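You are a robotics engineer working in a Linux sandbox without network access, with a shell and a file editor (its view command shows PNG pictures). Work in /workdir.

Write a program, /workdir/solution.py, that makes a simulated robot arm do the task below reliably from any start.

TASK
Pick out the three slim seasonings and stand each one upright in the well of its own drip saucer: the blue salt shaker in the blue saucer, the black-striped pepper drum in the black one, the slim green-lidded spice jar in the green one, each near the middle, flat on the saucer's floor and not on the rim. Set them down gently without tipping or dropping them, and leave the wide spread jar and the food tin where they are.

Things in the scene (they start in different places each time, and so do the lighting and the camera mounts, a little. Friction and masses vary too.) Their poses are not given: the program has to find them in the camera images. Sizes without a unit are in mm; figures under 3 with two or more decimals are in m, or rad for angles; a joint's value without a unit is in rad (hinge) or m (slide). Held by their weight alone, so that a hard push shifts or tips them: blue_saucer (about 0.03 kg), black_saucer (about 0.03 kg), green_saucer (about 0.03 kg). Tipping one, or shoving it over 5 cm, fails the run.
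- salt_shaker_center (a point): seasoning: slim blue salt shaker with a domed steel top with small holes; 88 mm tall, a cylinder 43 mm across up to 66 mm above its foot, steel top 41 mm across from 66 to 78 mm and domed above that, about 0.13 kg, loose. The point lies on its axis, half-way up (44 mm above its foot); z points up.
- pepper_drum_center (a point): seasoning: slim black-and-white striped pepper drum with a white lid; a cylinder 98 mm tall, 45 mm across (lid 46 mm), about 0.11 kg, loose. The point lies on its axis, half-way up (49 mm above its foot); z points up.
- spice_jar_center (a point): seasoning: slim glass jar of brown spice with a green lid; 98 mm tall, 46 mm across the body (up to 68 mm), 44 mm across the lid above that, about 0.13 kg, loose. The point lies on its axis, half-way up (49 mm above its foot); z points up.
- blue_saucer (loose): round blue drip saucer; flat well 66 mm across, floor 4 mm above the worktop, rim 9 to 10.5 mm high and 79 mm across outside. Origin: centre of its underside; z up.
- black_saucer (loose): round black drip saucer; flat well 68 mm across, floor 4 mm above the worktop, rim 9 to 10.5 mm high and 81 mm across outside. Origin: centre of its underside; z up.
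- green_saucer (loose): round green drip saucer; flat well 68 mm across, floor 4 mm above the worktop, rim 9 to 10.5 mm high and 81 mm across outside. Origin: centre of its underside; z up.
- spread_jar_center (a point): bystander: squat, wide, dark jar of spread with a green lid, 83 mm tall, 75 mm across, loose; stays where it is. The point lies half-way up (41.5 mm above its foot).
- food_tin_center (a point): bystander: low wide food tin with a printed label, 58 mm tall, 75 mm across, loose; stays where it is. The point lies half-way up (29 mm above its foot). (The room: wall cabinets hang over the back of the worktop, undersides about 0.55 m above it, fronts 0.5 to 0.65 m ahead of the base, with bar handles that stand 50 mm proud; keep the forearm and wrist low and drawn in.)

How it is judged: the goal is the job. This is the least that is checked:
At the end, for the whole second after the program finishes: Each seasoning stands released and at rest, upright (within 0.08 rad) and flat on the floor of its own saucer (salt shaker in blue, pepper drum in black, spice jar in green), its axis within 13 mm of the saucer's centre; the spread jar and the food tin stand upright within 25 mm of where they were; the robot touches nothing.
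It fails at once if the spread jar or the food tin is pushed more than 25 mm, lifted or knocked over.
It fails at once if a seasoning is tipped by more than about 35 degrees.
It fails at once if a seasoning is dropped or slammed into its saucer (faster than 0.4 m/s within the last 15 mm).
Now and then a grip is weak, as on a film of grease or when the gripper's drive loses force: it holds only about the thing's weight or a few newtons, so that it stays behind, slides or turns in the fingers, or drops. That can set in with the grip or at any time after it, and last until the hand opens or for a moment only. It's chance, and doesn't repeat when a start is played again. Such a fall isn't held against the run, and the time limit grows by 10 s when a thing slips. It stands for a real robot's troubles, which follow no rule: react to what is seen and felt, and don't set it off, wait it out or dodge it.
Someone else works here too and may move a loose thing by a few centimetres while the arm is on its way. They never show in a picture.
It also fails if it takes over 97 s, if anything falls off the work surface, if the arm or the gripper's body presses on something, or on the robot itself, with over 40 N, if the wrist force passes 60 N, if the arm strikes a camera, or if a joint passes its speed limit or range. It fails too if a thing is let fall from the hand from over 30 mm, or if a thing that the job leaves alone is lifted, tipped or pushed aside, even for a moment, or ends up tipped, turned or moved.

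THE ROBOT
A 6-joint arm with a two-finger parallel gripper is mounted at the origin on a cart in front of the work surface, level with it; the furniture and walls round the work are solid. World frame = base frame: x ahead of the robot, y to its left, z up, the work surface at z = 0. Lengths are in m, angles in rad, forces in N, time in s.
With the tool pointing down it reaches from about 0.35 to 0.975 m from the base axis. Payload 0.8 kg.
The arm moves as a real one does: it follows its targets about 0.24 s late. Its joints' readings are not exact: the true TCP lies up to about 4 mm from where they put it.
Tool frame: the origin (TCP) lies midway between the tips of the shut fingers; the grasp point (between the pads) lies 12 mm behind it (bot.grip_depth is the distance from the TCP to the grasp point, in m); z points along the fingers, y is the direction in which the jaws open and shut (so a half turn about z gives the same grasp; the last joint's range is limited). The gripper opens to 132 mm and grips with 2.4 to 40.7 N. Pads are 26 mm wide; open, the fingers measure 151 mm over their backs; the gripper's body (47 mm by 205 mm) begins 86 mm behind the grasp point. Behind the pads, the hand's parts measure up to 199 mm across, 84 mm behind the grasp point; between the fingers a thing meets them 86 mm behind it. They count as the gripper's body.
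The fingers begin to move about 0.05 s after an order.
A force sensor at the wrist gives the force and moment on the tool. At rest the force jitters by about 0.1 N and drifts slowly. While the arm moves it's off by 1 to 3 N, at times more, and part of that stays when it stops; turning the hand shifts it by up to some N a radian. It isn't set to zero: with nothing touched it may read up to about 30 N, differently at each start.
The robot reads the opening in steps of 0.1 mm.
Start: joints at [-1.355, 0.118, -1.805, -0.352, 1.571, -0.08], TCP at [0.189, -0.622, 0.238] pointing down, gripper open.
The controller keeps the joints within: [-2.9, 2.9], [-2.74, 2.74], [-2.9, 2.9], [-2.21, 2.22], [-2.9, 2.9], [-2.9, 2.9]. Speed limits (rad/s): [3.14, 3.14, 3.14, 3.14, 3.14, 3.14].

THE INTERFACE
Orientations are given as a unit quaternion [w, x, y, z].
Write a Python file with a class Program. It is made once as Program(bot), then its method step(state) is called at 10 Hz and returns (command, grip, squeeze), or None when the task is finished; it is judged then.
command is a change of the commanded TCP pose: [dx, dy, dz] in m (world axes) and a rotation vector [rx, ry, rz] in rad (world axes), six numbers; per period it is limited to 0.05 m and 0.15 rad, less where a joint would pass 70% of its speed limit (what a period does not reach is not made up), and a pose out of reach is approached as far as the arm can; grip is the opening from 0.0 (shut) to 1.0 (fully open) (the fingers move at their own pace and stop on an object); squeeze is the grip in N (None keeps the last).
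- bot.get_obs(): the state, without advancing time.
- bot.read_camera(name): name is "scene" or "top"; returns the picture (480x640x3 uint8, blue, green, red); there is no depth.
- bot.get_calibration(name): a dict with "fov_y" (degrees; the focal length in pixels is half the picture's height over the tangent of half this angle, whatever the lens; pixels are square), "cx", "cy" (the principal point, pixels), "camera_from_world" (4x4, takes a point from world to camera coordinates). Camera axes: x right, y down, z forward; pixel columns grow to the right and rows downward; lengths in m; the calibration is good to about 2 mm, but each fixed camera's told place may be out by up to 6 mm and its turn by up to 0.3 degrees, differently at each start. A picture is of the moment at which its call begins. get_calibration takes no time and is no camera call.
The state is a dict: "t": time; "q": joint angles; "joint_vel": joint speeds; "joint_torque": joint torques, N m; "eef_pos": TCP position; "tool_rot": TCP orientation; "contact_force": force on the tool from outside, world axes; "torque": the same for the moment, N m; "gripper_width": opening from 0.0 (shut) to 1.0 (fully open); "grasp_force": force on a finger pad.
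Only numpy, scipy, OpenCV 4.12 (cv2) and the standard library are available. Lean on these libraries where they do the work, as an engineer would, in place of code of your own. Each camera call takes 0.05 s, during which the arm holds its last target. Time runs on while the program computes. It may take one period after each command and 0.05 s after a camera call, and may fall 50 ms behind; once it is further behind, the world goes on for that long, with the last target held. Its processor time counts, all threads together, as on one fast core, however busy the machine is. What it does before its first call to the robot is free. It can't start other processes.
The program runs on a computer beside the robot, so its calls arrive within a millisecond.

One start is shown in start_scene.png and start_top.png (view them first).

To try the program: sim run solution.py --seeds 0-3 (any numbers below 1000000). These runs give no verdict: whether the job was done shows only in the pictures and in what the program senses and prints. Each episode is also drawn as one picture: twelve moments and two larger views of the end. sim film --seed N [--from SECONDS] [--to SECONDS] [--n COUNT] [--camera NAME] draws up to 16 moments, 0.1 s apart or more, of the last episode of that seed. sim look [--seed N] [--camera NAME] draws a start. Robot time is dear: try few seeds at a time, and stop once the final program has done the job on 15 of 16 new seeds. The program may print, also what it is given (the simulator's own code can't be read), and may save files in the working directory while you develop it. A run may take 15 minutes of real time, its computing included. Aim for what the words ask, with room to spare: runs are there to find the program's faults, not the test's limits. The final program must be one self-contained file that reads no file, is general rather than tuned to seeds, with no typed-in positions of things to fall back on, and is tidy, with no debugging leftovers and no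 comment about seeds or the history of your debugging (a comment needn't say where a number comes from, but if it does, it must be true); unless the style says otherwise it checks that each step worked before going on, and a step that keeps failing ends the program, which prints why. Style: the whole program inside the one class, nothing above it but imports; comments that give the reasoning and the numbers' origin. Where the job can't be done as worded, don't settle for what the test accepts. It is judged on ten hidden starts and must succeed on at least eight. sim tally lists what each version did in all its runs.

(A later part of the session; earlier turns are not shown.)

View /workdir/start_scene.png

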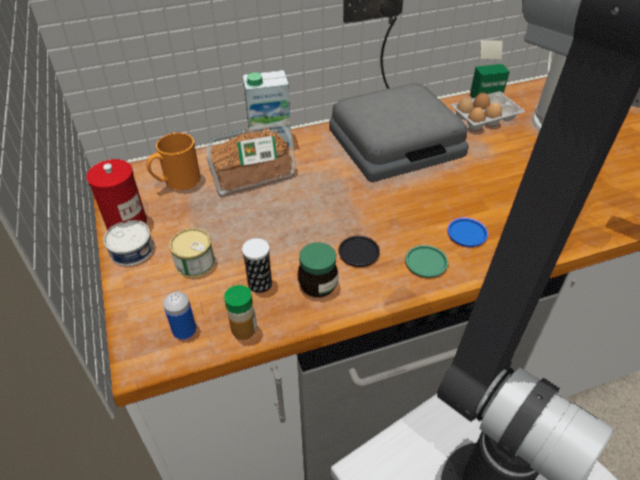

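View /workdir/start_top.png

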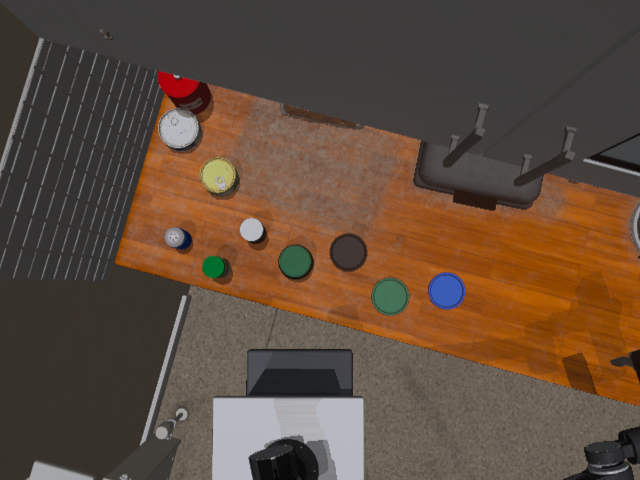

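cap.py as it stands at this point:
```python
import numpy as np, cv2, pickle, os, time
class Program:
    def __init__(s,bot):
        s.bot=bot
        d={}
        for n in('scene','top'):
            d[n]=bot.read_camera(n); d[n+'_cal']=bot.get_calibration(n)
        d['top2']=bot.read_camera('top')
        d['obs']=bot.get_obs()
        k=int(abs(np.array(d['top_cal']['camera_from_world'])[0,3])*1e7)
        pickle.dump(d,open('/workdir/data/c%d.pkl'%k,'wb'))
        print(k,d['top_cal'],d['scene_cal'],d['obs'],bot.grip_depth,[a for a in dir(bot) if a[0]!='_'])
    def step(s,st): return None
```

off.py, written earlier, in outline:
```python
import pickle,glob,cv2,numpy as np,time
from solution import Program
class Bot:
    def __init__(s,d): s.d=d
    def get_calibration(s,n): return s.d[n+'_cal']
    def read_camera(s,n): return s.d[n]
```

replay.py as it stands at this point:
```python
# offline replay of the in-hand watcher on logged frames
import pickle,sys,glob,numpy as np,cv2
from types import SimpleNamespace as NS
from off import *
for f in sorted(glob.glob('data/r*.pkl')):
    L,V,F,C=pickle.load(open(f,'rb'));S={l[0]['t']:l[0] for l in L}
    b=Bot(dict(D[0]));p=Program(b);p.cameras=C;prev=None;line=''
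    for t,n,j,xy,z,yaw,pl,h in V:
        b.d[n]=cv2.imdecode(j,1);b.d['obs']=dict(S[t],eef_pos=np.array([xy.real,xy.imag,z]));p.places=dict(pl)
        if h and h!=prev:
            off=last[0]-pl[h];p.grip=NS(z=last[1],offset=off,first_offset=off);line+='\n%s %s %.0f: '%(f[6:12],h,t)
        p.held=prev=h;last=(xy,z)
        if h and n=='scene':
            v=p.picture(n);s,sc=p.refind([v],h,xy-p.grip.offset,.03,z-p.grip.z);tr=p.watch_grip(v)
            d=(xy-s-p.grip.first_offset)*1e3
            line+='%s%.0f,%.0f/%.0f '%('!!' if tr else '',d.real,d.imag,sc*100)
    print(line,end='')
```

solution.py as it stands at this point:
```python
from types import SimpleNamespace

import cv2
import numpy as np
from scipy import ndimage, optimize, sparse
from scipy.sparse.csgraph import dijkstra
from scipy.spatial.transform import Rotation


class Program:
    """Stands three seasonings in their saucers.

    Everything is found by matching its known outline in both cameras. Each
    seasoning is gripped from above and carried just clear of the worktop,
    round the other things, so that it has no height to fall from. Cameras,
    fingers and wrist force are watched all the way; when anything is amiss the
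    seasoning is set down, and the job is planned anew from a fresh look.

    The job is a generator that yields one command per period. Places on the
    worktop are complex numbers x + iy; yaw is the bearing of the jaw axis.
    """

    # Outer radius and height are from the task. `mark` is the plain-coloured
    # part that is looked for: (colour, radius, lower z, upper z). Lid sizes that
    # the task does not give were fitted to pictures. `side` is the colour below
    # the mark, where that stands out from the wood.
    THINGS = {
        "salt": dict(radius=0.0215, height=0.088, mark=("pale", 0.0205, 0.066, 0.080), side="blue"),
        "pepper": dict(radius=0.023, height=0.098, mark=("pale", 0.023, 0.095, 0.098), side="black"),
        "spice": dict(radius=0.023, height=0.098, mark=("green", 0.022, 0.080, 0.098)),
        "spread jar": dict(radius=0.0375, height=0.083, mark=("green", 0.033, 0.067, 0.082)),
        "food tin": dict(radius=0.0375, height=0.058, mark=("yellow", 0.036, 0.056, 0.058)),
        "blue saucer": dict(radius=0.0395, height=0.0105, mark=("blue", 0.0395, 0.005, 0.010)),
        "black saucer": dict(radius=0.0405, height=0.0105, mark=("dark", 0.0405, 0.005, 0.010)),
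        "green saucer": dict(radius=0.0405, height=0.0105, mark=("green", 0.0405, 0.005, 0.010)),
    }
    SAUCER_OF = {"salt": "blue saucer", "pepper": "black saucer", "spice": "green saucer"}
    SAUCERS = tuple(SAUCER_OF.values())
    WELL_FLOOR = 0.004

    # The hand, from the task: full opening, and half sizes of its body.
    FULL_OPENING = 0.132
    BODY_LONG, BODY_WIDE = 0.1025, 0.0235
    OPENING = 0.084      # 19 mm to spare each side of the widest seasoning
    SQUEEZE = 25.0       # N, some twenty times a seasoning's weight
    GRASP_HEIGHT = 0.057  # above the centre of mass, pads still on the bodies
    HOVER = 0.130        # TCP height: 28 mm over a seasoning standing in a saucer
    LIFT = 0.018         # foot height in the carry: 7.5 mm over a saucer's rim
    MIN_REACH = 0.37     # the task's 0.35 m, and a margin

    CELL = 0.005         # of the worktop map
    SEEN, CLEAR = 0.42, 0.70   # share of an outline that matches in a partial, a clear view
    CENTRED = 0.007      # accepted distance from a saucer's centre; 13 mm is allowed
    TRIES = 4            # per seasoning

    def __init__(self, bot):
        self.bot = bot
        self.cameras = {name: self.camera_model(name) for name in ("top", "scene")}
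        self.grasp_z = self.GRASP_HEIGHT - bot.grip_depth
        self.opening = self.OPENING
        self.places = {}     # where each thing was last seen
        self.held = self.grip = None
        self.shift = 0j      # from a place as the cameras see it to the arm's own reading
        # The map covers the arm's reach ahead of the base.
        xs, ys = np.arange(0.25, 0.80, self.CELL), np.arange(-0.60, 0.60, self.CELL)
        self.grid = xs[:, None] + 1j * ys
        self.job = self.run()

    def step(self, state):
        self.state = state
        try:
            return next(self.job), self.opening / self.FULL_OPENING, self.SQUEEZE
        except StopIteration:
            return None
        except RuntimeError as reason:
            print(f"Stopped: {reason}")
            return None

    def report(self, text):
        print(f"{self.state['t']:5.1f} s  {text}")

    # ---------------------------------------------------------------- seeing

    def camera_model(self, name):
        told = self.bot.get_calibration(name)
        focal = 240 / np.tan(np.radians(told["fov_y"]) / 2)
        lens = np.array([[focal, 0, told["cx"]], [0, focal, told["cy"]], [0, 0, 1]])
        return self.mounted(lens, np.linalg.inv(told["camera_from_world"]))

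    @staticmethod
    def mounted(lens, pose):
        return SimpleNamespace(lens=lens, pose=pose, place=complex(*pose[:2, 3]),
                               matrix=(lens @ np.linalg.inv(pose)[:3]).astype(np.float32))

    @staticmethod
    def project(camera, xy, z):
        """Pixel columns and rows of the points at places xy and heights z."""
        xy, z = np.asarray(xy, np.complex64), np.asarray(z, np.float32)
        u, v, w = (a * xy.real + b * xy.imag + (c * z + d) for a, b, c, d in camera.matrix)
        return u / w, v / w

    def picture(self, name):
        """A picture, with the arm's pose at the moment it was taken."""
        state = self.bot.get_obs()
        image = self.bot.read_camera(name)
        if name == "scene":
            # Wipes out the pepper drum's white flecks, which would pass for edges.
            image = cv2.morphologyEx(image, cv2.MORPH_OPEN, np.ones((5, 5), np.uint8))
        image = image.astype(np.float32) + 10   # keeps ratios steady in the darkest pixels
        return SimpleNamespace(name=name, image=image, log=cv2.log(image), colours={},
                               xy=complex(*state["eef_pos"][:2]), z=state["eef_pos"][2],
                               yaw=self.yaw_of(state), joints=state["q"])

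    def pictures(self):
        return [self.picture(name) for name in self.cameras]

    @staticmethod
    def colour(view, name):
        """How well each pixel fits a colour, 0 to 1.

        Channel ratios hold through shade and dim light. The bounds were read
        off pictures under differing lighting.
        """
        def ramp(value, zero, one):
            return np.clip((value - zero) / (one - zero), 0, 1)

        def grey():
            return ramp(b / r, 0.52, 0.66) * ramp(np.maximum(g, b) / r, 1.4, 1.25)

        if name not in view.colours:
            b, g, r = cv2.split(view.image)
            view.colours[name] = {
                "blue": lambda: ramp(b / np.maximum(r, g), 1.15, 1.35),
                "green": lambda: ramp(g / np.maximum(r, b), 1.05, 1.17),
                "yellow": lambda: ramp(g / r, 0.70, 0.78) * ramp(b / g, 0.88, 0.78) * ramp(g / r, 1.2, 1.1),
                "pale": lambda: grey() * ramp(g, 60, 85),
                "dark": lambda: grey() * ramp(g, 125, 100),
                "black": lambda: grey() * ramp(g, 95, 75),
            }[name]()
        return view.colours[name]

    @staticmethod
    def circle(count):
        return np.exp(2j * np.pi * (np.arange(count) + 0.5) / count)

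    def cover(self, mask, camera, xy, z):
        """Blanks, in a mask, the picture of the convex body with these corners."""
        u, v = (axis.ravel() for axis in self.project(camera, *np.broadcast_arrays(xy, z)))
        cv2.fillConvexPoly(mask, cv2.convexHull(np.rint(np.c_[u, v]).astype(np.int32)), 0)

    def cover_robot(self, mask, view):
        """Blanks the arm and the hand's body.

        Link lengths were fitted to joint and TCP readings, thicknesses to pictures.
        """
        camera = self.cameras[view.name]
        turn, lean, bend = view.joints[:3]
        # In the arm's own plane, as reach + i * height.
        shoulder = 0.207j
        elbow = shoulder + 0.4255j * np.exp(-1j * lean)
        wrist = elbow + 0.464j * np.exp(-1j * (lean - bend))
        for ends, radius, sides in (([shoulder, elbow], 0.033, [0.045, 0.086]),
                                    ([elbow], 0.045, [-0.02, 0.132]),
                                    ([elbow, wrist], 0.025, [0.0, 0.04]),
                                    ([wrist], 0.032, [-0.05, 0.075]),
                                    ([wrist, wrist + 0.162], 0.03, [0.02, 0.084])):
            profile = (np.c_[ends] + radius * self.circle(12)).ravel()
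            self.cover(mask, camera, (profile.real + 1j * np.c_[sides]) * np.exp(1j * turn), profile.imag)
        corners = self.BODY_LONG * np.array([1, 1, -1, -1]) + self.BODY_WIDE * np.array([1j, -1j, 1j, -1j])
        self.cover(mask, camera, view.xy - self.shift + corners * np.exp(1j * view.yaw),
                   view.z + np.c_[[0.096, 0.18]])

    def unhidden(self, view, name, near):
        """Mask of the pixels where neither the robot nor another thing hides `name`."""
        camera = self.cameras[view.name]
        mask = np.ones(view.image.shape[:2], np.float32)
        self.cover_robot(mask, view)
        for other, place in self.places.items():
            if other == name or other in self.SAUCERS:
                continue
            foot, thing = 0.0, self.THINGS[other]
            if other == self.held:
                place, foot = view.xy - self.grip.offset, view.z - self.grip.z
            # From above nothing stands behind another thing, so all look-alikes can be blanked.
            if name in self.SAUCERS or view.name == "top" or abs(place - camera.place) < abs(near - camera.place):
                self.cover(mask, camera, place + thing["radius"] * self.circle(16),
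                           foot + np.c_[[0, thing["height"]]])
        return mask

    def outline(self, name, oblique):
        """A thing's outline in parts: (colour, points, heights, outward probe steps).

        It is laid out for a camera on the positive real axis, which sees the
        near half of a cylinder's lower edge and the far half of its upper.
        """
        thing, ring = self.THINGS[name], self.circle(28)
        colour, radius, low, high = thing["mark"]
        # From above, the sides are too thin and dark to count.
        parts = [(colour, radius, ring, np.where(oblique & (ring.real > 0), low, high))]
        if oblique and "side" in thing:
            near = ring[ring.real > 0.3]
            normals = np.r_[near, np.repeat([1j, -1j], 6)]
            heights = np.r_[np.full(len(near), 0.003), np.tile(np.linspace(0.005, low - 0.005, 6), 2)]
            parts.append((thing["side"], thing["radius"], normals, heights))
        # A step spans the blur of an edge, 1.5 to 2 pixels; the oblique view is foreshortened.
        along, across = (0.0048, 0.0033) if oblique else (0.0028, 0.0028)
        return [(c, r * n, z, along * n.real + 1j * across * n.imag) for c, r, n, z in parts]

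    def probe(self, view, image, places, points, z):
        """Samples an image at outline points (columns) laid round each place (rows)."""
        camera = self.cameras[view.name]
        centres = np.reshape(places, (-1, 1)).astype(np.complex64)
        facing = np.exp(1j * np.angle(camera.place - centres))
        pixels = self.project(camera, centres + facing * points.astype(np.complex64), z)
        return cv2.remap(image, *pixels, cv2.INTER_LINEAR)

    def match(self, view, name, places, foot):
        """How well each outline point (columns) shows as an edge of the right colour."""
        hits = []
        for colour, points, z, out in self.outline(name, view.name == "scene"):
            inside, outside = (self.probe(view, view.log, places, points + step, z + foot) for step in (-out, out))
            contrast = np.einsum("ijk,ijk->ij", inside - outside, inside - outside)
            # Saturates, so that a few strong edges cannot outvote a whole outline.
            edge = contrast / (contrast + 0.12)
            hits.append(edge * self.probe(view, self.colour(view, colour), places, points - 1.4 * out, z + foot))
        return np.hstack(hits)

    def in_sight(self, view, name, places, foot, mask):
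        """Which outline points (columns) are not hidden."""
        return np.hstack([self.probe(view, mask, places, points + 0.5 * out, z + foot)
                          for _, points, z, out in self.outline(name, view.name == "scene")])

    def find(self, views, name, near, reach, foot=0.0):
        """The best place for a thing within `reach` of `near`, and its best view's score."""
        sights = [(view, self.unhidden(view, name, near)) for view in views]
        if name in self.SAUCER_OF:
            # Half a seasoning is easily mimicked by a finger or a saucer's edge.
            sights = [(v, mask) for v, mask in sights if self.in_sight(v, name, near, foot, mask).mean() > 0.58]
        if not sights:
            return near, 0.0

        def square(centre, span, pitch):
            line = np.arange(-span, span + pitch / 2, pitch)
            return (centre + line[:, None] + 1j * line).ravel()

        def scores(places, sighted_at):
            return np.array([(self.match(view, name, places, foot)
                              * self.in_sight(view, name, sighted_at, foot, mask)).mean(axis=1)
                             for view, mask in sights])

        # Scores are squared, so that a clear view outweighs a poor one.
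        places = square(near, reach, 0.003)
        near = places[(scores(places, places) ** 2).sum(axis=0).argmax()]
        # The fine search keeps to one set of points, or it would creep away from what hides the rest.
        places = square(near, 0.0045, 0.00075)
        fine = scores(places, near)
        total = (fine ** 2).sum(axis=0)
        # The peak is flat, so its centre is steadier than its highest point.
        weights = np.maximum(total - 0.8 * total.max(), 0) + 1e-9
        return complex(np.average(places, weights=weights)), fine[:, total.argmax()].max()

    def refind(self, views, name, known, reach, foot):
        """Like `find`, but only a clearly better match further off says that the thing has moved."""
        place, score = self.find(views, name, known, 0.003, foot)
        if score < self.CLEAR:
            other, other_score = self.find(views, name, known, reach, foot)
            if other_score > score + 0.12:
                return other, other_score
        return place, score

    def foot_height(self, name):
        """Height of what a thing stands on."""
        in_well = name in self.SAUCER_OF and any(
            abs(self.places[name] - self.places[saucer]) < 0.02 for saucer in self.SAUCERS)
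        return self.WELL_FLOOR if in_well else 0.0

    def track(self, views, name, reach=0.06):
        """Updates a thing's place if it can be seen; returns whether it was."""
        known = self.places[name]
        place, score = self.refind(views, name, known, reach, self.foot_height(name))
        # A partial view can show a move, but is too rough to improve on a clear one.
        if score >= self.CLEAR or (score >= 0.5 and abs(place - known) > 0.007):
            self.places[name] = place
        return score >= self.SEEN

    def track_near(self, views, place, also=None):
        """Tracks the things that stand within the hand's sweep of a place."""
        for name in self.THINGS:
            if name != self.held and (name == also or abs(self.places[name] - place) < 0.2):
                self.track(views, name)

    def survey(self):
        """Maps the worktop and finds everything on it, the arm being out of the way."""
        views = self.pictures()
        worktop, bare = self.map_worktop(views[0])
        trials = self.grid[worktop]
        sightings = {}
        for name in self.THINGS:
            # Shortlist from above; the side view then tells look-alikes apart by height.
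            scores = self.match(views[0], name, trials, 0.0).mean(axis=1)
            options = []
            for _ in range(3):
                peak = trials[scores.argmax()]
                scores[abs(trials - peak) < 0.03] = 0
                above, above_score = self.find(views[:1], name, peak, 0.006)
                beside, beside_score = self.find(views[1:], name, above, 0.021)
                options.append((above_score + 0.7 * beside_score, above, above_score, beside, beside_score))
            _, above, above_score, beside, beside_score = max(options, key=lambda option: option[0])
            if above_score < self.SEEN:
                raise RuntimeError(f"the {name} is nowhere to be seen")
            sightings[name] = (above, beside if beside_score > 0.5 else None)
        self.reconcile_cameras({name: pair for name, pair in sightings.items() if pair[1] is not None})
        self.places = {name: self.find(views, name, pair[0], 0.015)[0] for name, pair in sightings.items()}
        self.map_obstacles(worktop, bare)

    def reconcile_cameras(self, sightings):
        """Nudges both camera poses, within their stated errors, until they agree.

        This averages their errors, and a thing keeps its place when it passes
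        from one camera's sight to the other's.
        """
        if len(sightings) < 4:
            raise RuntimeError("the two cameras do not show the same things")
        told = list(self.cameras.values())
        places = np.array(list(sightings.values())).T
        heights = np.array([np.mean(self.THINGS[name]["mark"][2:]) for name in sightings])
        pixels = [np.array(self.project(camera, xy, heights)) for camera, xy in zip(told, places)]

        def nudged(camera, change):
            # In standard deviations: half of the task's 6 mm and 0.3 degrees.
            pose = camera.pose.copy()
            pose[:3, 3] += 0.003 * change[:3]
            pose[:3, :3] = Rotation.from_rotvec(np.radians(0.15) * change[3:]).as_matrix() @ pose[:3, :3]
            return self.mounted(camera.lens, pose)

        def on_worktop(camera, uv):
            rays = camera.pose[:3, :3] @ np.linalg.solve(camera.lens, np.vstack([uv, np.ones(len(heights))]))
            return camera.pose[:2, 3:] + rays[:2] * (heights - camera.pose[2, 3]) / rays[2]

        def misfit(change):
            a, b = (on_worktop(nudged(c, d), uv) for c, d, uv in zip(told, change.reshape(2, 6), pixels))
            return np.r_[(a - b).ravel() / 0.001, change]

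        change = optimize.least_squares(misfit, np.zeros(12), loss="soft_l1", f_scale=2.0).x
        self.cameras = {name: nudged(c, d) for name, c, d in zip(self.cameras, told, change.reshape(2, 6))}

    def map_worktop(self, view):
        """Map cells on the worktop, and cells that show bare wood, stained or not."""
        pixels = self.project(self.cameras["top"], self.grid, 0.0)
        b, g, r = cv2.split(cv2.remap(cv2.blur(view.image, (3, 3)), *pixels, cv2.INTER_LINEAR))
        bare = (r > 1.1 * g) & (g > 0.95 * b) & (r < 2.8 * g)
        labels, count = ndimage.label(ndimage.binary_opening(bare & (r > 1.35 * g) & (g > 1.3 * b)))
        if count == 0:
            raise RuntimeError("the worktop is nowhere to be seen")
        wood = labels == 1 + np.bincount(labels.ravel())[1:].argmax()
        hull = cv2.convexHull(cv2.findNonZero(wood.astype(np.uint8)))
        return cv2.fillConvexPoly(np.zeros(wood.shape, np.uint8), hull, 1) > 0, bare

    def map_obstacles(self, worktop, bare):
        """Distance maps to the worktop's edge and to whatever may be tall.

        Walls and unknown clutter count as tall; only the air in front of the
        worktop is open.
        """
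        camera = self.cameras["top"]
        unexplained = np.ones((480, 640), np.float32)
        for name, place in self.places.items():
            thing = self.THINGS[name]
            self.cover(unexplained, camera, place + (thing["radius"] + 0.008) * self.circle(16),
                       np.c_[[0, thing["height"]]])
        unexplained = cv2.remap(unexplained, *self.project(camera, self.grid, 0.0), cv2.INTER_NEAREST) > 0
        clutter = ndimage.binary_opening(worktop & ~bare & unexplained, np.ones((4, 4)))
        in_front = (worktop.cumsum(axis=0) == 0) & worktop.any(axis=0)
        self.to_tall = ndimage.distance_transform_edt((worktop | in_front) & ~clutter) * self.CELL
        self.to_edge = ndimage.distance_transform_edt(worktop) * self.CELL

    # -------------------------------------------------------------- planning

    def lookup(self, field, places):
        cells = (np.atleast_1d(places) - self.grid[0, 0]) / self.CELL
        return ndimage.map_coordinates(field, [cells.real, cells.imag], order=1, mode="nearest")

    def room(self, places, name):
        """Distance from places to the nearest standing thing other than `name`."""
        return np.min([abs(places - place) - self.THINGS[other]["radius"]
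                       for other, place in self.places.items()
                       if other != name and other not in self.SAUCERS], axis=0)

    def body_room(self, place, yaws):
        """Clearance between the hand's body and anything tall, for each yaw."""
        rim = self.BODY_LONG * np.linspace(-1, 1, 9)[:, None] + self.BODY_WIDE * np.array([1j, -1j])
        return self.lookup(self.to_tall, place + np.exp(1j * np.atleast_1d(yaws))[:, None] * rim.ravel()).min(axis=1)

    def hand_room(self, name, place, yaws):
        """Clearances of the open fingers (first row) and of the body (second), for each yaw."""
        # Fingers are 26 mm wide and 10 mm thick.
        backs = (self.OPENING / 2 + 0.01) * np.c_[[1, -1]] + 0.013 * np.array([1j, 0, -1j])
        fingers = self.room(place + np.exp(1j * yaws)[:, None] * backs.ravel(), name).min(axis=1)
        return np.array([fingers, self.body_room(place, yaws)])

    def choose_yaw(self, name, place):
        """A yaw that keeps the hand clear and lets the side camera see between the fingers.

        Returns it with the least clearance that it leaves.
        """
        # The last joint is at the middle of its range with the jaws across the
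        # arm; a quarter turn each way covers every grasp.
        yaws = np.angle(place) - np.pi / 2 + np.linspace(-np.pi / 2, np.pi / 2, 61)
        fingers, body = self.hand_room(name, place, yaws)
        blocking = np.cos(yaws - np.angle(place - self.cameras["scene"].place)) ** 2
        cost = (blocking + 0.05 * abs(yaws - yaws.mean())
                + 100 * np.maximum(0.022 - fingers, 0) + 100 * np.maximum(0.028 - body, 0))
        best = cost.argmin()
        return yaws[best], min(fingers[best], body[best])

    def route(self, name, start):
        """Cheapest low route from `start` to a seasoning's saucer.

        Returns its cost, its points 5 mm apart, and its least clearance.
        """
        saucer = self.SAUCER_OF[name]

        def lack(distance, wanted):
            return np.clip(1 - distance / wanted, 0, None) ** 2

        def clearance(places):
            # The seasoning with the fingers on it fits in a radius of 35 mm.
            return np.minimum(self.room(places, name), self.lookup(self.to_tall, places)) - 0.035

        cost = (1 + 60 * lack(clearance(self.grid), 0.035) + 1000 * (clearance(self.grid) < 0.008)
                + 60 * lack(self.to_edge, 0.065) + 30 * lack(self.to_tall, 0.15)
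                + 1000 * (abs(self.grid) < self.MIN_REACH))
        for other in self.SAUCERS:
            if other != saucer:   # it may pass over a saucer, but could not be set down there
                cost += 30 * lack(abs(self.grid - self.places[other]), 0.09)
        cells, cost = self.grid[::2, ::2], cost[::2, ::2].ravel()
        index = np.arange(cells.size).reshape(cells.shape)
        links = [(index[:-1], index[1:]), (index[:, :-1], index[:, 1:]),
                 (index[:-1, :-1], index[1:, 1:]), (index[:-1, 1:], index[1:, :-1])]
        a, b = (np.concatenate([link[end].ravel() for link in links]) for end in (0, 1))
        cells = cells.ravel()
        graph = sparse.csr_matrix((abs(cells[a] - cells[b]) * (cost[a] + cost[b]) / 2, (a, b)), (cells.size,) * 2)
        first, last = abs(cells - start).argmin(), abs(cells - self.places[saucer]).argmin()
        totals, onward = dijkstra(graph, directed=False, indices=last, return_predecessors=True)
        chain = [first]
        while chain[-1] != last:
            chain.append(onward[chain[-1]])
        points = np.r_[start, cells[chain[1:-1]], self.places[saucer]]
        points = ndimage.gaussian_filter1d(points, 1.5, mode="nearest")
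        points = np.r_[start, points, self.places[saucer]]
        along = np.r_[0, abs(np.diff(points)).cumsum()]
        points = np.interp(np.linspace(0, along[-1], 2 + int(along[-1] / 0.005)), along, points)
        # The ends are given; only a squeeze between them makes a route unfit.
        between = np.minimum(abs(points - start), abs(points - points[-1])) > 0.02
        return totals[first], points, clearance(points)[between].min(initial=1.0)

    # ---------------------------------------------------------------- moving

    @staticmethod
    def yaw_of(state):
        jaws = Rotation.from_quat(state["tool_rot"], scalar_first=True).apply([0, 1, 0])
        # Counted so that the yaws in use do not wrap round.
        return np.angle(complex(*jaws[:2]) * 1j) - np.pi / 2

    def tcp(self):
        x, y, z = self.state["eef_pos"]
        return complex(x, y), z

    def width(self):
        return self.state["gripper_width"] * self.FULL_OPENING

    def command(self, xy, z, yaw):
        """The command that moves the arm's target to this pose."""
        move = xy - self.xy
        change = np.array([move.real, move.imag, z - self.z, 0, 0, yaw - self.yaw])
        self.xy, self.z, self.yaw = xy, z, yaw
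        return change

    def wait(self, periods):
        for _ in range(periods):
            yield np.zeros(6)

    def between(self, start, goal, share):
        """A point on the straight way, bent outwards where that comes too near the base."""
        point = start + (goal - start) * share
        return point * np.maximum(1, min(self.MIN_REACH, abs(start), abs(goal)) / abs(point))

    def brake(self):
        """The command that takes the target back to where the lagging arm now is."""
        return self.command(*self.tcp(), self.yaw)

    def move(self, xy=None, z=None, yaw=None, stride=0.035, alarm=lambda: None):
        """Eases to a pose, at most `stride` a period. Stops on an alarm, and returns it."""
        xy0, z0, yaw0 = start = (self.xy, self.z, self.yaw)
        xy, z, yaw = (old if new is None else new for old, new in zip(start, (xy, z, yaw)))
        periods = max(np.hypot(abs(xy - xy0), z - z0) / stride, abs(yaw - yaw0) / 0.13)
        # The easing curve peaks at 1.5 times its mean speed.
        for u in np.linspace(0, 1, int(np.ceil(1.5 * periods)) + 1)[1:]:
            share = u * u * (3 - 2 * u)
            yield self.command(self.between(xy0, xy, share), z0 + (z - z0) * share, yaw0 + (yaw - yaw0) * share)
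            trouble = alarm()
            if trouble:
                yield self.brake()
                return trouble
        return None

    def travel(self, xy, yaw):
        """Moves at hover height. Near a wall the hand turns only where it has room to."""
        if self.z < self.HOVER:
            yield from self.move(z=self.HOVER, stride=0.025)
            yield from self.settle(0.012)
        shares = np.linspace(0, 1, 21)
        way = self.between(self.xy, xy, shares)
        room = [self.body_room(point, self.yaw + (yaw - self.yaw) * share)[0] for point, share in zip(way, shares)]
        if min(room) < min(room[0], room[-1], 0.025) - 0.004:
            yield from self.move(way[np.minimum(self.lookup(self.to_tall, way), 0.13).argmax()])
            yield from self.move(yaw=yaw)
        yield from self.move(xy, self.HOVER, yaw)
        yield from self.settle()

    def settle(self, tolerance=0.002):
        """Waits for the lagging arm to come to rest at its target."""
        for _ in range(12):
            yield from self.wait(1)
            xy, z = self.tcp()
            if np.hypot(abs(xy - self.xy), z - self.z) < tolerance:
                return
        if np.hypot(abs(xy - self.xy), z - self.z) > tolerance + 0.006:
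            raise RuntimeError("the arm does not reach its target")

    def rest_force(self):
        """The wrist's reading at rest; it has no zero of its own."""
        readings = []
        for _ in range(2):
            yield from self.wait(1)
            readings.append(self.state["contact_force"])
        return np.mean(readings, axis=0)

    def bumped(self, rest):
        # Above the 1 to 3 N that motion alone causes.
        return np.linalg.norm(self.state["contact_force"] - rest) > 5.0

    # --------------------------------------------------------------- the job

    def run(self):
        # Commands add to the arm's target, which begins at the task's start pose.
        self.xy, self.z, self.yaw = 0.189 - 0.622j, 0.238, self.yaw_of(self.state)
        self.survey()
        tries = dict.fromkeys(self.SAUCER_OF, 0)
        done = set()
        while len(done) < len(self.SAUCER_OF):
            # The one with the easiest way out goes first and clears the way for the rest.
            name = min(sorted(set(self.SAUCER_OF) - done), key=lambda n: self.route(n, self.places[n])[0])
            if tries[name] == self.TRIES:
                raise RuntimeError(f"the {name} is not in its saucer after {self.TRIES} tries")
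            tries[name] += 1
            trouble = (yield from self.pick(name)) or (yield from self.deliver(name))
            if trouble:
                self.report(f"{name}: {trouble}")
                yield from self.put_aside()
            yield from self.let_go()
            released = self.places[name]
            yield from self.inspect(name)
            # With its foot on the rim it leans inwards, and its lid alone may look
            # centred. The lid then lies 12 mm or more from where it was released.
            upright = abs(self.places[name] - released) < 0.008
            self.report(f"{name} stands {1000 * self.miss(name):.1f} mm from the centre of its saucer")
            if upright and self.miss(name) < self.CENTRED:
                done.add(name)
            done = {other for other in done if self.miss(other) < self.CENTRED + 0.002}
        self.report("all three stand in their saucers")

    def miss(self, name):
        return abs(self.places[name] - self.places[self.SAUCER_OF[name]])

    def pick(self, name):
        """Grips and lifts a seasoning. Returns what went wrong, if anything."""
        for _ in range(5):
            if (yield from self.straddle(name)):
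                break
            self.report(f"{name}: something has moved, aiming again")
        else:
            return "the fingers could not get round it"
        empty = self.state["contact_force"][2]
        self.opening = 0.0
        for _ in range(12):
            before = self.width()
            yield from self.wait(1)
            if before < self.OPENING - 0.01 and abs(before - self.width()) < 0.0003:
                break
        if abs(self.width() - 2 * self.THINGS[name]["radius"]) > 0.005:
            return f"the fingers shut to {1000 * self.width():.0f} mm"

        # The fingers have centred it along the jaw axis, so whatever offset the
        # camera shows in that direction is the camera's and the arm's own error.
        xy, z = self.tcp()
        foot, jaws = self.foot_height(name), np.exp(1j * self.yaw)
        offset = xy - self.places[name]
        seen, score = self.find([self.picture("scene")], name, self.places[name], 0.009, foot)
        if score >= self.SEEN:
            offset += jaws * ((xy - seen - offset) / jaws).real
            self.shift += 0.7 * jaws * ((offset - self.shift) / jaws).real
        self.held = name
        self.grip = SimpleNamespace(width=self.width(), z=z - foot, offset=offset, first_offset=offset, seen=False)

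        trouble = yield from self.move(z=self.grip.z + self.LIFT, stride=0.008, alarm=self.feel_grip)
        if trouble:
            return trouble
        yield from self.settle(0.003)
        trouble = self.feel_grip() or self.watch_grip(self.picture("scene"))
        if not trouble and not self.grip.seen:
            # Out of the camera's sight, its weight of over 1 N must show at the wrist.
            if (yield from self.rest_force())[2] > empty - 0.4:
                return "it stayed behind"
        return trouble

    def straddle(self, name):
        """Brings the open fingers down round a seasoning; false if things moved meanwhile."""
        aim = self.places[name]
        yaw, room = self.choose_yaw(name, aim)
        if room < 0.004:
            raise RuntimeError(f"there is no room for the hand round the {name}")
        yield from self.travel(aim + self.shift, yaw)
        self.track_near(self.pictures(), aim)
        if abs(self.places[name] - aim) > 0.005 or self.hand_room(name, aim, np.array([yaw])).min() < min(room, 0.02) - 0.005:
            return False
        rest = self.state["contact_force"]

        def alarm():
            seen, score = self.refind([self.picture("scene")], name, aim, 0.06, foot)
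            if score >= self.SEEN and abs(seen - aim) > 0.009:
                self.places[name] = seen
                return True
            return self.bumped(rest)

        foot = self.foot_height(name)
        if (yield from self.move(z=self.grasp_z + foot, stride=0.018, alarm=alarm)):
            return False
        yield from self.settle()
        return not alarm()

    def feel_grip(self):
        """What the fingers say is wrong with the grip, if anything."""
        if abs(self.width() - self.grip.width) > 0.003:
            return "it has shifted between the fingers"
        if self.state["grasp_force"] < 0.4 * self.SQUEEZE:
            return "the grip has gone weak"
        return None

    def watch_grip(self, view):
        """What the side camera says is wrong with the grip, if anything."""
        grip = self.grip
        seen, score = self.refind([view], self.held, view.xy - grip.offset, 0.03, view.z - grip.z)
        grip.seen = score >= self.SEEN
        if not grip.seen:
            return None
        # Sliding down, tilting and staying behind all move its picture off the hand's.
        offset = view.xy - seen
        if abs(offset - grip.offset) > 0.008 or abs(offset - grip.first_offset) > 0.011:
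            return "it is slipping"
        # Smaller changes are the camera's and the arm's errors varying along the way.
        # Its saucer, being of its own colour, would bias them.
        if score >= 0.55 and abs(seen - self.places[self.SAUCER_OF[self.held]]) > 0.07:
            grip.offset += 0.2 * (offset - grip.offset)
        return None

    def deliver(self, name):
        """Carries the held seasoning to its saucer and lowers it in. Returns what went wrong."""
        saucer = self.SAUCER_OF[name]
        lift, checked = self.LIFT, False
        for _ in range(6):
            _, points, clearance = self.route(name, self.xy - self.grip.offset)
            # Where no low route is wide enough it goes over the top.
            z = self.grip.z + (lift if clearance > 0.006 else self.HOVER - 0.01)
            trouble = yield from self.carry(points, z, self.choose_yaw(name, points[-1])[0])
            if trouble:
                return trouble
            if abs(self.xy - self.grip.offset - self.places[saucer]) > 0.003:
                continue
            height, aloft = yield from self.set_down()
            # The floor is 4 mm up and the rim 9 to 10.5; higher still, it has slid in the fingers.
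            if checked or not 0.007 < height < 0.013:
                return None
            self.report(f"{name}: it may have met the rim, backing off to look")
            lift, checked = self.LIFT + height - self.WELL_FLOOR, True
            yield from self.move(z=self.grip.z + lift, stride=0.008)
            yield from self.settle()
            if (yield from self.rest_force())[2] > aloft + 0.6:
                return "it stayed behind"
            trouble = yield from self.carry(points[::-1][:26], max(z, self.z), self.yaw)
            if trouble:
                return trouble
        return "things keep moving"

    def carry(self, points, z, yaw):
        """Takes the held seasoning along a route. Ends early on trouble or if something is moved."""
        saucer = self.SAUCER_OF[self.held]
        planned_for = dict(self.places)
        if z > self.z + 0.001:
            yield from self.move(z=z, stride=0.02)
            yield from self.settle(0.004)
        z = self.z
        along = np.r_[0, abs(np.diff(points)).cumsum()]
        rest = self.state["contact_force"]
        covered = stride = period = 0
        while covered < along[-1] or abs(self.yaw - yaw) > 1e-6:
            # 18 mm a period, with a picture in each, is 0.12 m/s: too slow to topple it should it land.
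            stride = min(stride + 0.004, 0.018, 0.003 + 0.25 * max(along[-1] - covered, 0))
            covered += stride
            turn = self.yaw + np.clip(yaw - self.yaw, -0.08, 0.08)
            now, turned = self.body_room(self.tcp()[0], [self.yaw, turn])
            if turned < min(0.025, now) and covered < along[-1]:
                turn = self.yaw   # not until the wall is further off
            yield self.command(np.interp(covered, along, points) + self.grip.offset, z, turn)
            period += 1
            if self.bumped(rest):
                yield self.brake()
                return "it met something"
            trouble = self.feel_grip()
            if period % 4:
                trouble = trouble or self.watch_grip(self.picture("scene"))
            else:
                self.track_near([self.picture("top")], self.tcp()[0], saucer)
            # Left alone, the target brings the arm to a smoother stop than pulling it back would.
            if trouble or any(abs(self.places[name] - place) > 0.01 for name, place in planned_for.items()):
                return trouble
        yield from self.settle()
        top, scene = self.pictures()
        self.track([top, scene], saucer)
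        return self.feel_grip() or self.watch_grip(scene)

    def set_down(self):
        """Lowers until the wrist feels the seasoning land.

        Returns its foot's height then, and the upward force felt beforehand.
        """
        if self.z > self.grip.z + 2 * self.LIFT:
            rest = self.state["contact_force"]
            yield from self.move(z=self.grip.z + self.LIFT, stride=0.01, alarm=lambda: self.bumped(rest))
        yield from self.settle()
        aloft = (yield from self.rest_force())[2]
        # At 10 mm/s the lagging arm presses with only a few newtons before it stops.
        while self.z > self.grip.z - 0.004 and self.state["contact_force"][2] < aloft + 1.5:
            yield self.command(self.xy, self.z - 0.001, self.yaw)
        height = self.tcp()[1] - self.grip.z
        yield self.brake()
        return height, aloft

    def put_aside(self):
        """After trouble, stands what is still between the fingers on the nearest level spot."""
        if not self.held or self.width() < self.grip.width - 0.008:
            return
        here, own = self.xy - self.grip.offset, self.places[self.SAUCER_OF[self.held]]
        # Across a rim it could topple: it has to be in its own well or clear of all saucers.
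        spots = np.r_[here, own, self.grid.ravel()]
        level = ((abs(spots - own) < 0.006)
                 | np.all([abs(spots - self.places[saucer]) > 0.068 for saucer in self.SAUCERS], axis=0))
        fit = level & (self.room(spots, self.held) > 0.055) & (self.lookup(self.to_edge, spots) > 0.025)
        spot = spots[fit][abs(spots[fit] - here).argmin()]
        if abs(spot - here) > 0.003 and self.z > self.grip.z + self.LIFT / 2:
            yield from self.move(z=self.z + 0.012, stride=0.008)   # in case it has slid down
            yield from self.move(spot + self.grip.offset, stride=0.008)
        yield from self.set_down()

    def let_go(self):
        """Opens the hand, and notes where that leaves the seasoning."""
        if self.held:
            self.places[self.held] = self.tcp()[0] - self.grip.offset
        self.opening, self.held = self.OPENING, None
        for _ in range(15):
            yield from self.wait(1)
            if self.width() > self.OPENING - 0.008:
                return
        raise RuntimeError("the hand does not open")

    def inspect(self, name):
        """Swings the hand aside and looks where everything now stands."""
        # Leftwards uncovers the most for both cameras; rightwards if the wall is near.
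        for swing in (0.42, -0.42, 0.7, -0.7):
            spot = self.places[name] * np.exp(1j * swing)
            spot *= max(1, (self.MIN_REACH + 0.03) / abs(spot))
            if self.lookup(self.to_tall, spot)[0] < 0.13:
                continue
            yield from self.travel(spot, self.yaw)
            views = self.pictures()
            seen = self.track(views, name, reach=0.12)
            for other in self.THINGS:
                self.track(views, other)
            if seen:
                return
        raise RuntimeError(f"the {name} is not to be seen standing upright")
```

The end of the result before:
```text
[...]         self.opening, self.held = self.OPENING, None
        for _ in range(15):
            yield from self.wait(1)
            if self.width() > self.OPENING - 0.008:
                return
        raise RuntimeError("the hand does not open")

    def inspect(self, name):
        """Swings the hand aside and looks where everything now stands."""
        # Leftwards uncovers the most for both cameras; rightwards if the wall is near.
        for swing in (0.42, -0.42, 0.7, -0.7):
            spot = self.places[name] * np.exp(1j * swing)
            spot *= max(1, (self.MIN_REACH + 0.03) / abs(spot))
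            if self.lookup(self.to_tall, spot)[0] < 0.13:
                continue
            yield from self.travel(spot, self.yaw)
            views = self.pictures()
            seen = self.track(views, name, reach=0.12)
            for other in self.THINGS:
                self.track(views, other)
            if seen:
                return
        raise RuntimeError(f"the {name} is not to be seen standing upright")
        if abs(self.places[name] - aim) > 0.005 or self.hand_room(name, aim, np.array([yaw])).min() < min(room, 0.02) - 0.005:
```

```bash
cd /workdir; python3 - <<'E'
s=open('solution.py').read()
def rep(a,b):
    global s
    assert s.count(a)==1,a
    s=s.replace(a,b)
rep("(abs(spots - own) < 0.006)","(abs(spots - own) < 0.003)")
rep('''        if abs(self.places[name] - aim) > 0.005 or self.hand_room(name, aim, np.array([yaw])).min() < min(room, 0.02) - 0.005:
''','''        crowded = self.hand_room(name, aim, np.array([yaw])).min() < min(room, 0.02) - 0.005
        if crowded or abs(self.places[name] - aim) > 0.005:
''')
rep('''        covered = stride = period = 0
''','''        upward = [rest[2]]
        covered = stride = period = 0
''')
rep('''            # Left alone, the target''','''            # Out of the camera's sight, only the wrist can tell that it has landed.
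            upward.append(self.state["contact_force"][2])
            if not self.grip.seen and period > 4 and min(upward[-3:]) > np.median(upward[:-3]) + 0.9:
                trouble = trouble or "its weight is gone"
            # Left alone, the target''')
rep("so that it has no height to fall from","so that it has little height to fall from")
open('solution.py','w').write(s)
import pickle,glob,numpy as np
for f in glob.glob('data/r*.pkl'):
    L=pickle.load(open(f,'rb'))[0];u=[];m=-9
    for st,_,_,_,ph,_ in L:
        if ph.endswith('carry'): u.append(st['contact_force'][2]);m=max(m,min(u[-3:])-np.median(u[:-3])) if len(u)>5 else m
        elif u: print(round(st['t']),round(m,2),end=' | ');u=[];m=-9
E
sim run cap.py --seeds 100-123 | tail -1
sed -i 's/^  cv2.imwrite.*//' off.py; python3 off.py > o.txt; grep -v '^   ' o.txt | sed 's/([^)]*)//g' | cut -c1-170;  grep -o 'cl-\?[0-9]*' o.txt | sort | uniq -c | head -30| tr '\n' ' '; grep -o 'room [-0-9]*/[-0-9]*' o.txt | cut -c6- | tr '/' '\n' | sort -n | head -4
```

```text
10 0.35 | 16 0.05 | 30 0.31 | 47 0.38 | 11 0.6 | 16 0.14 | 18 0.05 | 30 0.19 | 41 -9 | 53 0.18 | 65 0.5 | 24 run
0.86  salt 0.91 0.73 | peppe 0.96 0.58 | spice 0.98 0.54 | sprea 0.93 0.88 | food  0.76 0.51 | blue  0.97 0.94 | black 0.96 0.95 | green 0.95 0.88 |
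0.94  salt 0.91 0.76 | peppe 0.92 0.83 | spice 0.98 0.96 | sprea 0.94 0.88 | food  0.69 0.62 | blue  0.96 0.92 | black 0.94 0.91 | green 0.92 0.85 |
0.96  salt 0.91 0.76 | peppe 0.97 0.86 | spice 0.98 0.96 | sprea 0.94 0.89 | food  0.77 0.61 | blue  0.96 0.81 | black 0.96 0.95 | green 0.96 0.71 |
0.64  salt 0.88 0.78 | peppe 0.96 0.87 | spice 0.98 0.96 | sprea 0.93 0.90 | food  0.74 0.60 | blue  0.97 0.94 | black 0.95 0.94 | green 0.89 0.83 |
1.10  salt 0.88 0.71 | peppe 0.96 0.78 | spice 0.98 0.87 | sprea 0.94 0.62 | food  0.76 0.59 | blue  0.96 0.90 | black 0.95 0.95 | green 0.95 0.89 |
0.78  salt 0.89 0.83 | peppe 0.96 0.78 | spice 0.98 0.96 | sprea 0.94 0.84 | food  0.83 0.63 | blue  0.98 0.95 | black 0.95 0.96 | green 0.90 0.69 |
0.99  salt 0.92 0.75 | peppe 0.96 0.80 | spice 0.98 0.88 | sprea 0.94 0.73 | food  0.69 0.52 | blue  0.98 0.87 | black 0.96 0.91 | green 0.89 0.71 |
0.70  salt 0.94 0.85 | peppe 0.95 0.87 | spice 0.98 0.97 | sprea 0.94 0.89 | food  0.74 0.60 | blue  0.97 0.93 | black 0.94 0.80 | green 0.92 0.84 |
0.67  salt 0.92 0.67 | peppe 0.95 0.74 | spice 0.98 0.88 | sprea 0.94 0.75 | food  0.77 0.60 | blue  0.97 0.92 | black 0.96 0.76 | green 0.89 0.75 |
0.73  salt 0.87 0.83 | peppe 0.97 0.87 | spice 0.98 0.96 | sprea 0.93 0.90 | food  0.70 0.62 | blue  0.98 0.95 | black 0.95 0.96 | green 0.90 0.84 |
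0.74  salt 0.90 0.83 | peppe 0.96 0.88 | spice 0.97 0.96 | sprea 0.94 0.89 | food  0.69 0.60 | blue  0.96 0.95 | black 0.93 0.96 | green 0.95 0.86 |
0.69  salt 0.86 0.72 | peppe 0.95 0.87 | spice 0.83 0.92 | sprea 0.94 0.72 | food  0.78 0.61 | blue  0.97 0.89 | black 0.95 0.63 | green 0.91 0.80 |
0.69  salt 0.88 0.80 | peppe 0.97 0.88 | spice 0.98 0.96 | sprea 0.93 0.91 | food  0.71 0.60 | blue  0.98 0.95 | black 0.96 0.96 | green 0.92 0.85 |
0.61  salt 0.91 0.80 | peppe 0.97 0.82 | spice 0.98 0.87 | sprea 0.92 0.72 | food  0.71 0.53 | blue  0.97 0.90 | black 0.93 0.39 | green 0.90 0.62 |
0.82  salt 0.94 0.79 | peppe 0.96 0.69 | spice 0.98 0.89 | sprea 0.94 0.54 | food  0.80 0.57 | blue  0.97 0.89 | black 0.96 0.60 | green 0.96 0.64 |
0.92  salt 0.90 0.80 | peppe 0.97 0.88 | spice 0.98 0.96 | sprea 0.92 0.92 | food  0.74 0.61 | blue  0.96 0.93 | black 0.95 0.60 | green 0.92 0.85 |
0.80  salt 0.94 0.85 | peppe 0.96 0.80 | spice 0.98 0.96 | sprea 0.94 0.92 | food  0.71 0.71 | blue  0.97 0.94 | black 0.94 0.71 | green 0.91 0.84 |
0.87  salt 0.89 0.83 | peppe 0.97 0.88 | spice 0.98 0.96 | sprea 0.94 0.85 | food  0.79 0.61 | blue  0.98 0.95 | black 0.95 0.96 | green 0.89 0.75 |
0.70  salt 0.92 0.77 | peppe 0.97 0.88 | spice 0.98 0.96 | sprea 0.94 0.90 | food  0.77 0.57 | blue  0.97 0.94 | black 0.96 0.96 | green 0.95 0.89 |
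0.68  salt 0.91 0.74 | peppe 0.95 0.78 | spice 0.87 0.86 | sprea 0.88 0.56 | food  0.64 0.48 | blue  0.95 0.87 | black 0.94 0.63 | green 0.89 0.79 |
0.71  salt 0.85 0.79 | peppe 0.96 0.89 | spice 0.88 0.96 | sprea 0.88 0.90 | food  0.70 0.61 | blue  0.96 0.95 | black 0.82 0.96 | green 0.84 0.84 |
0.62  salt 0.92 0.82 | peppe 0.95 0.87 | spice 0.98 0.96 | sprea 0.94 0.92 | food  0.73 0.60 | blue  0.97 0.94 | black 0.97 0.75 | green 0.90 0.84 |
0.72  salt 0.94 0.82 | peppe 0.97 0.85 | spice 0.98 0.95 | sprea 0.93 0.91 | food  0.75 0.75 | blue  0.97 0.94 | black 0.94 0.94 | green 0.95 0.87 |
0.57  salt 0.89 0.82 | peppe 0.96 0.76 | spice 0.94 0.96 | sprea 0.90 0.92 | food  0.76 0.62 | blue  0.97 0.94 | black 0.93 0.96 | green 0.87 0.75 |
0.80  salt 0.93 0.83 | peppe 0.96 0.89 | spice 0.98 0.96 | sprea 0.94 0.89 | food  0.78 0.61 | blue  0.98 0.87 | black 0.93 0.53 | green 0.90 0.81 |
0.91  salt 0.86 0.73 | peppe 0.97 0.86 | spice 0.98 0.89 | sprea 0.94 0.58 | food  0.73 0.59 | blue  0.98 0.65 | black 0.95 0.93 | green 0.92 0.84 |
0.66  salt 0.91 0.72 | peppe 0.97 0.86 | spice 0.98 0.90 | sprea 0.94 0.76 | food  0.76 0.53 | blue  0.97 0.91 | black 0.95 0.93 | green 0.95 0.77 |
0.76  salt 0.93 0.84 | peppe 0.95 0.85 | spice 0.98 0.95 | sprea 0.94 0.87 | food  0.68 0.54 | blue  0.97 0.92 | black 0.96 0.64 | green 0.92 0.84 |
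0.78  salt 0.90 0.63 | peppe 0.95 0.86 | spice 0.91 0.91 | sprea 0.88 0.70 | food  0.72 0.61 | blue  0.95 0.91 | black 0.92 0.92 | green 0.93 0.84 |
0.65  salt 0.93 0.85 | peppe 0.96 0.88 | spice 0.98 0.96 | sprea 0.93 0.90 | food  0.73 0.64 | blue  0.97 0.94 | black 0.96 0.80 | green 0.90 0.86 |
0.72  salt 0.88 0.81 | peppe 0.96 0.89 | spice 0.93 0.96 | sprea 0.90 0.89 | food  0.75 0.58 | blue  0.95 0.93 | black 0.93 0.96 | green 0.93 0.86 |
0.91  salt 0.87 0.62 | peppe 0.96 0.87 | spice 0.88 0.96 | sprea 0.86 0.88 | food  0.66 0.54 | blue  0.96 0.77 | black 0.93 0.88 | green 0.89 0.86 |
0.73  salt 0.92 0.83 | peppe 0.96 0.89 | spice 0.98 0.96 | sprea 0.94 0.91 | food  0.76 0.63 | blue  0.97 0.94 | black 0.94 0.96 | green 0.96 0.89 |
0.59  salt 0.91 0.83 | peppe 0.95 0.88 | spice 0.91 0.96 | sprea 0.91 0.91 | food  0.70 0.60 | blue  0.96 0.94 | black 0.93 0.96 | green 0.92 0.88 |
0.68  salt 0.89 0.83 | peppe 0.96 0.88 | spice 0.90 0.96 | sprea 0.87 0.90 | food  0.69 0.70 | blue  0.95 0.95 | black 0.70 0.92 | green 0.85 0.86 |
0.70  salt 0.89 0.85 | peppe 0.97 0.83 | spice 0.98 0.96 | sprea 0.94 0.89 | food  0.71 0.49 | blue  0.98 0.95 | black 0.95 0.95 | green 0.89 0.84 |
      1 cl14       2 cl15       1 cl16       1 cl21       1 cl23       3 cl24       7 cl27       2 cl28       3 cl29      10 cl30       6 cl31      11 cl32      14 cl33       9 cl34       4 cl35       3 cl36       2 cl37       6 cl38       2 cl39       2 cl40       1 cl43       1 cl44       1 cl46       2 cl47       1 cl50       2 cl51       1 cl53       1 cl55       1 cl59       1 cl62 21
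22
22
22
```

```bash
cd /workdir; python3 - <<'E'
from off import *
o=[]
for i in (0,34,13):
    d=D[i];p=Program(Bot(d));p.survey();u,v=map(int,p.project(p.cameras['top'],p.places['black saucer'],.01));print(d['top'][v,u],d['top'][v,u+15],d['top'][v,u+17])
    o.append(np.vstack([d['top'][90:350,100:540],d['scene'][140:400,90:530]]))
cv2.imwrite('pics/z.png',np.hstack(o))
E
```

View /workdir/pics/z.png

```text
[29 29 27] [29 28 29] [17 15 17]
[50 54 70] [49 54 71] [28 34 55]
[31 27 28] [19 17 17] [12 11  7]
```

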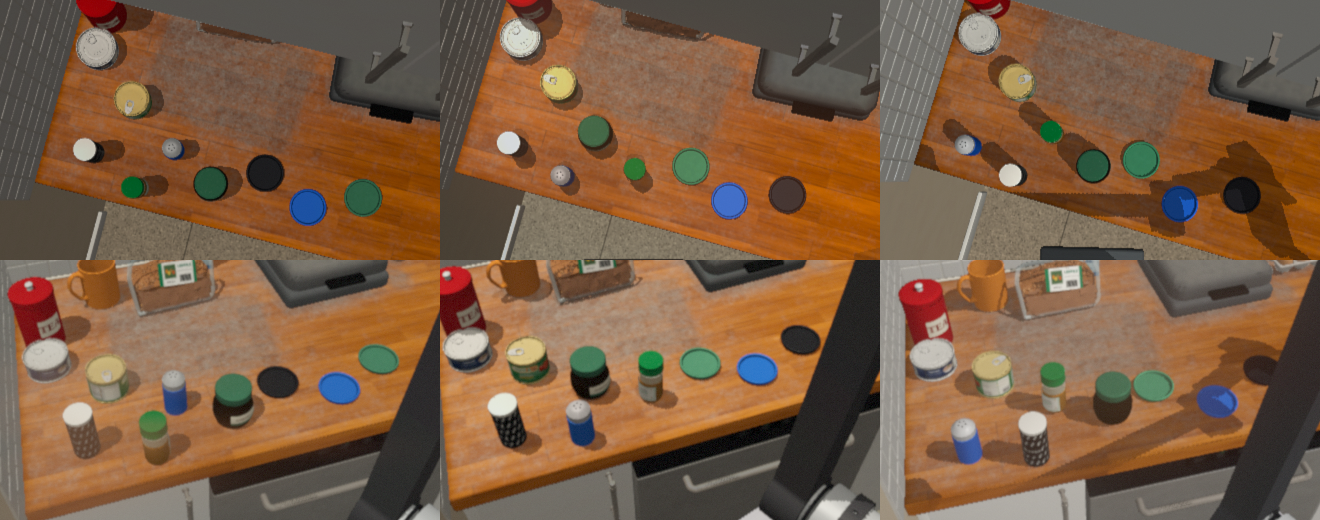

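```bash
cd /workdir; python3 - <<'E'
s=open('solution.py').read()
def rep(a,b):
    global s
    assert s.count(a)==1,a
    s=s.replace(a,b)
rep('''        def grey():
            return ramp(b / r, 0.52, 0.66) * ramp''','''        def grey(haze=0.0):
            # Haze on a lens lends dark things some of the wood's red.
            return ramp(b / r + haze, 0.52, 0.66) * ramp''')
rep("grey() * ramp(g, 125, 100)","grey(0.08) * ramp(g, 125, 100)")
rep("grey() * ramp(g, 95, 75)","grey(0.04) * ramp(g, 95, 75)")
rep("if above_score < self.SEEN:","if above_score < self.SEEN and beside_score < self.CLEAR:")
rep("beside if beside_score > 0.5 else None","beside if min(above_score, beside_score) > 0.5 else None")
open('solution.py','w').write(s)
E
python3 off.py | grep -v '^   ' | grep -o 'black [0-9.]* [0-9.]*' | sort | head -3; sim run solution.py --seeds 200-207
```

```text
black 0.88 0.92
black 0.91 0.96
black 0.92 0.93
seed 200: ran (45.53 s, 1.52 s of it while the program computed)
  peaks (forces smoothed over 0.04 s; joint_speed as a share of its limit): {'wrist_N': 4.12, 'joint_speed': 0.24}
  printed:
     15.1 s  spice stands 4.0 mm from the centre of its saucer
     30.1 s  salt stands 1.7 mm from the centre of its saucer
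     44.1 s  pepper stands 2.3 mm from the centre of its saucer
     44.1 s  all three stand in their saucers
seed 201: ran (43.17 s, 1.27 s of it while the program computed)
  peaks (forces smoothed over 0.04 s; joint_speed as a share of its limit): {'wrist_N': 3.08, 'joint_speed': 0.24}
  printed:
     13.7 s  spice stands 1.6 mm from the centre of its saucer
     26.6 s  salt stands 2.1 mm from the centre of its saucer
     41.6 s  pepper stands 2.0 mm from the centre of its saucer
     41.6 s  all three stand in their saucers
seed 202: ran (47.08 s, 1.12 s of it while the program computed)
  peaks (forces smoothed over 0.04 s; joint_speed as a share of its limit): {'wrist_N': 2.82, 'joint_speed': 0.25}
  printed:
     16.8 s  spice stands 3.0 mm from the centre of its saucer
     29.7 s  pepper stands 2.2 mm from the centre of its saucer
     45.7 s  salt stands 1.6 mm from the centre of its saucer
     45.7 s  all three stand in their saucers
seed 203: ran (43.31 s, 0.86 s of it while the program computed)
  peaks (forces smoothed over 0.04 s; joint_speed as a share of its limit): {'wrist_N': 3.64, 'joint_speed': 0.25}; upsets: ['salt_shaker was moved 23 mm at 3.1 s']
  printed:
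      4.0 s  salt: something has moved, aiming again
     17.0 s  salt stands 2.4 mm from the centre of its saucer
     29.8 s  spice stands 4.8 mm from the centre of its saucer
     41.9 s  pepper stands 1.3 mm from the centre of its saucer
     41.9 s  all three stand in their saucers
seed 204: ran (43.64 s, 1.14 s of it while the program computed)
  peaks (forces smoothed over 0.04 s; joint_speed as a share of its limit): {'wrist_N': 3.83, 'joint_speed': 0.24}
  printed:
     16.2 s  pepper stands 1.8 mm from the centre of its saucer
     28.7 s  salt stands 1.9 mm from the centre of its saucer
     42.2 s  spice stands 2.5 mm from the centre of its saucer
     42.2 s  all three stand in their saucers
seed 205: ran (61.94 s, 1.24 s of it while the program computed)
  peaks (forces smoothed over 0.04 s; joint_speed as a share of its limit): {'wrist_N': 3.25, 'joint_speed': 0.27}; upsets: ['salt_shaker was moved 21 mm at 3.8 s']
  printed:
      4.9 s  salt: something has moved, aiming again
     18.0 s  salt stands 2.2 mm from the centre of its saucer
     28.3 s  spice: it may have met the rim, backing off to look
     37.8 s  spice stands 7.5 mm from the centre of its saucer
     47.2 s  spice stands 3.3 mm from the centre of its saucer
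     60.5 s  pepper stands 3.5 mm from the centre of its saucer
     60.5 s  all three stand in their saucers
seed 206: ran (43.63 s, 0.78 s of it while the program computed)
  peaks (forces smoothed over 0.04 s; joint_speed as a share of its limit): {'wrist_N': 3.22, 'joint_speed': 0.23}; upsets: ['salt_shaker was moved 22 mm at 16.1 s']
  printed:
     14.2 s  spice stands 2.5 mm from the centre of its saucer
     28.0 s  pepper stands 2.1 mm from the centre of its saucer
     42.2 s  salt stands 1.3 mm from the centre of its saucer
     42.2 s  all three stand in their saucers
seed 207: ran (54.13 s, 1.38 s of it while the program computed)
  peaks (forces smoothed over 0.04 s; joint_speed as a share of its limit): {'wrist_N': 2.93, 'joint_speed': 0.24}; upsets: ['salt_shaker was moved 16 mm at 4.0 s']
  printed:
     15.6 s  spice stands 3.2 mm from the centre of its saucer
     29.8 s  salt stands 1.3 mm from the centre of its saucer
     34.0 s  pepper: the grip has gone weak
     37.4 s  pepper stands 592.5 mm from the centre of its saucer
     52.7 s  pepper stands 1.1 mm from the centre of its saucer
     52.7 s  all three stand in their saucers
seed 200 drawn, picture: /workdir/pics/film_63_200.png
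seed 201 drawn, picture: /workdir/pics/film_63_201.png
seed 202 drawn, picture: /workdir/pics/film_63_202.png
seed 203 drawn, picture: /workdir/pics/film_63_203.png
seed 204 drawn, picture: /workdir/pics/film_63_204.png
seed 205 drawn, picture: /workdir/pics/film_63_205.png
seed 206 drawn, picture: /workdir/pics/film_63_206.png
seed 207 drawn, picture: /workdir/pics/film_63_207.png
8 run
```

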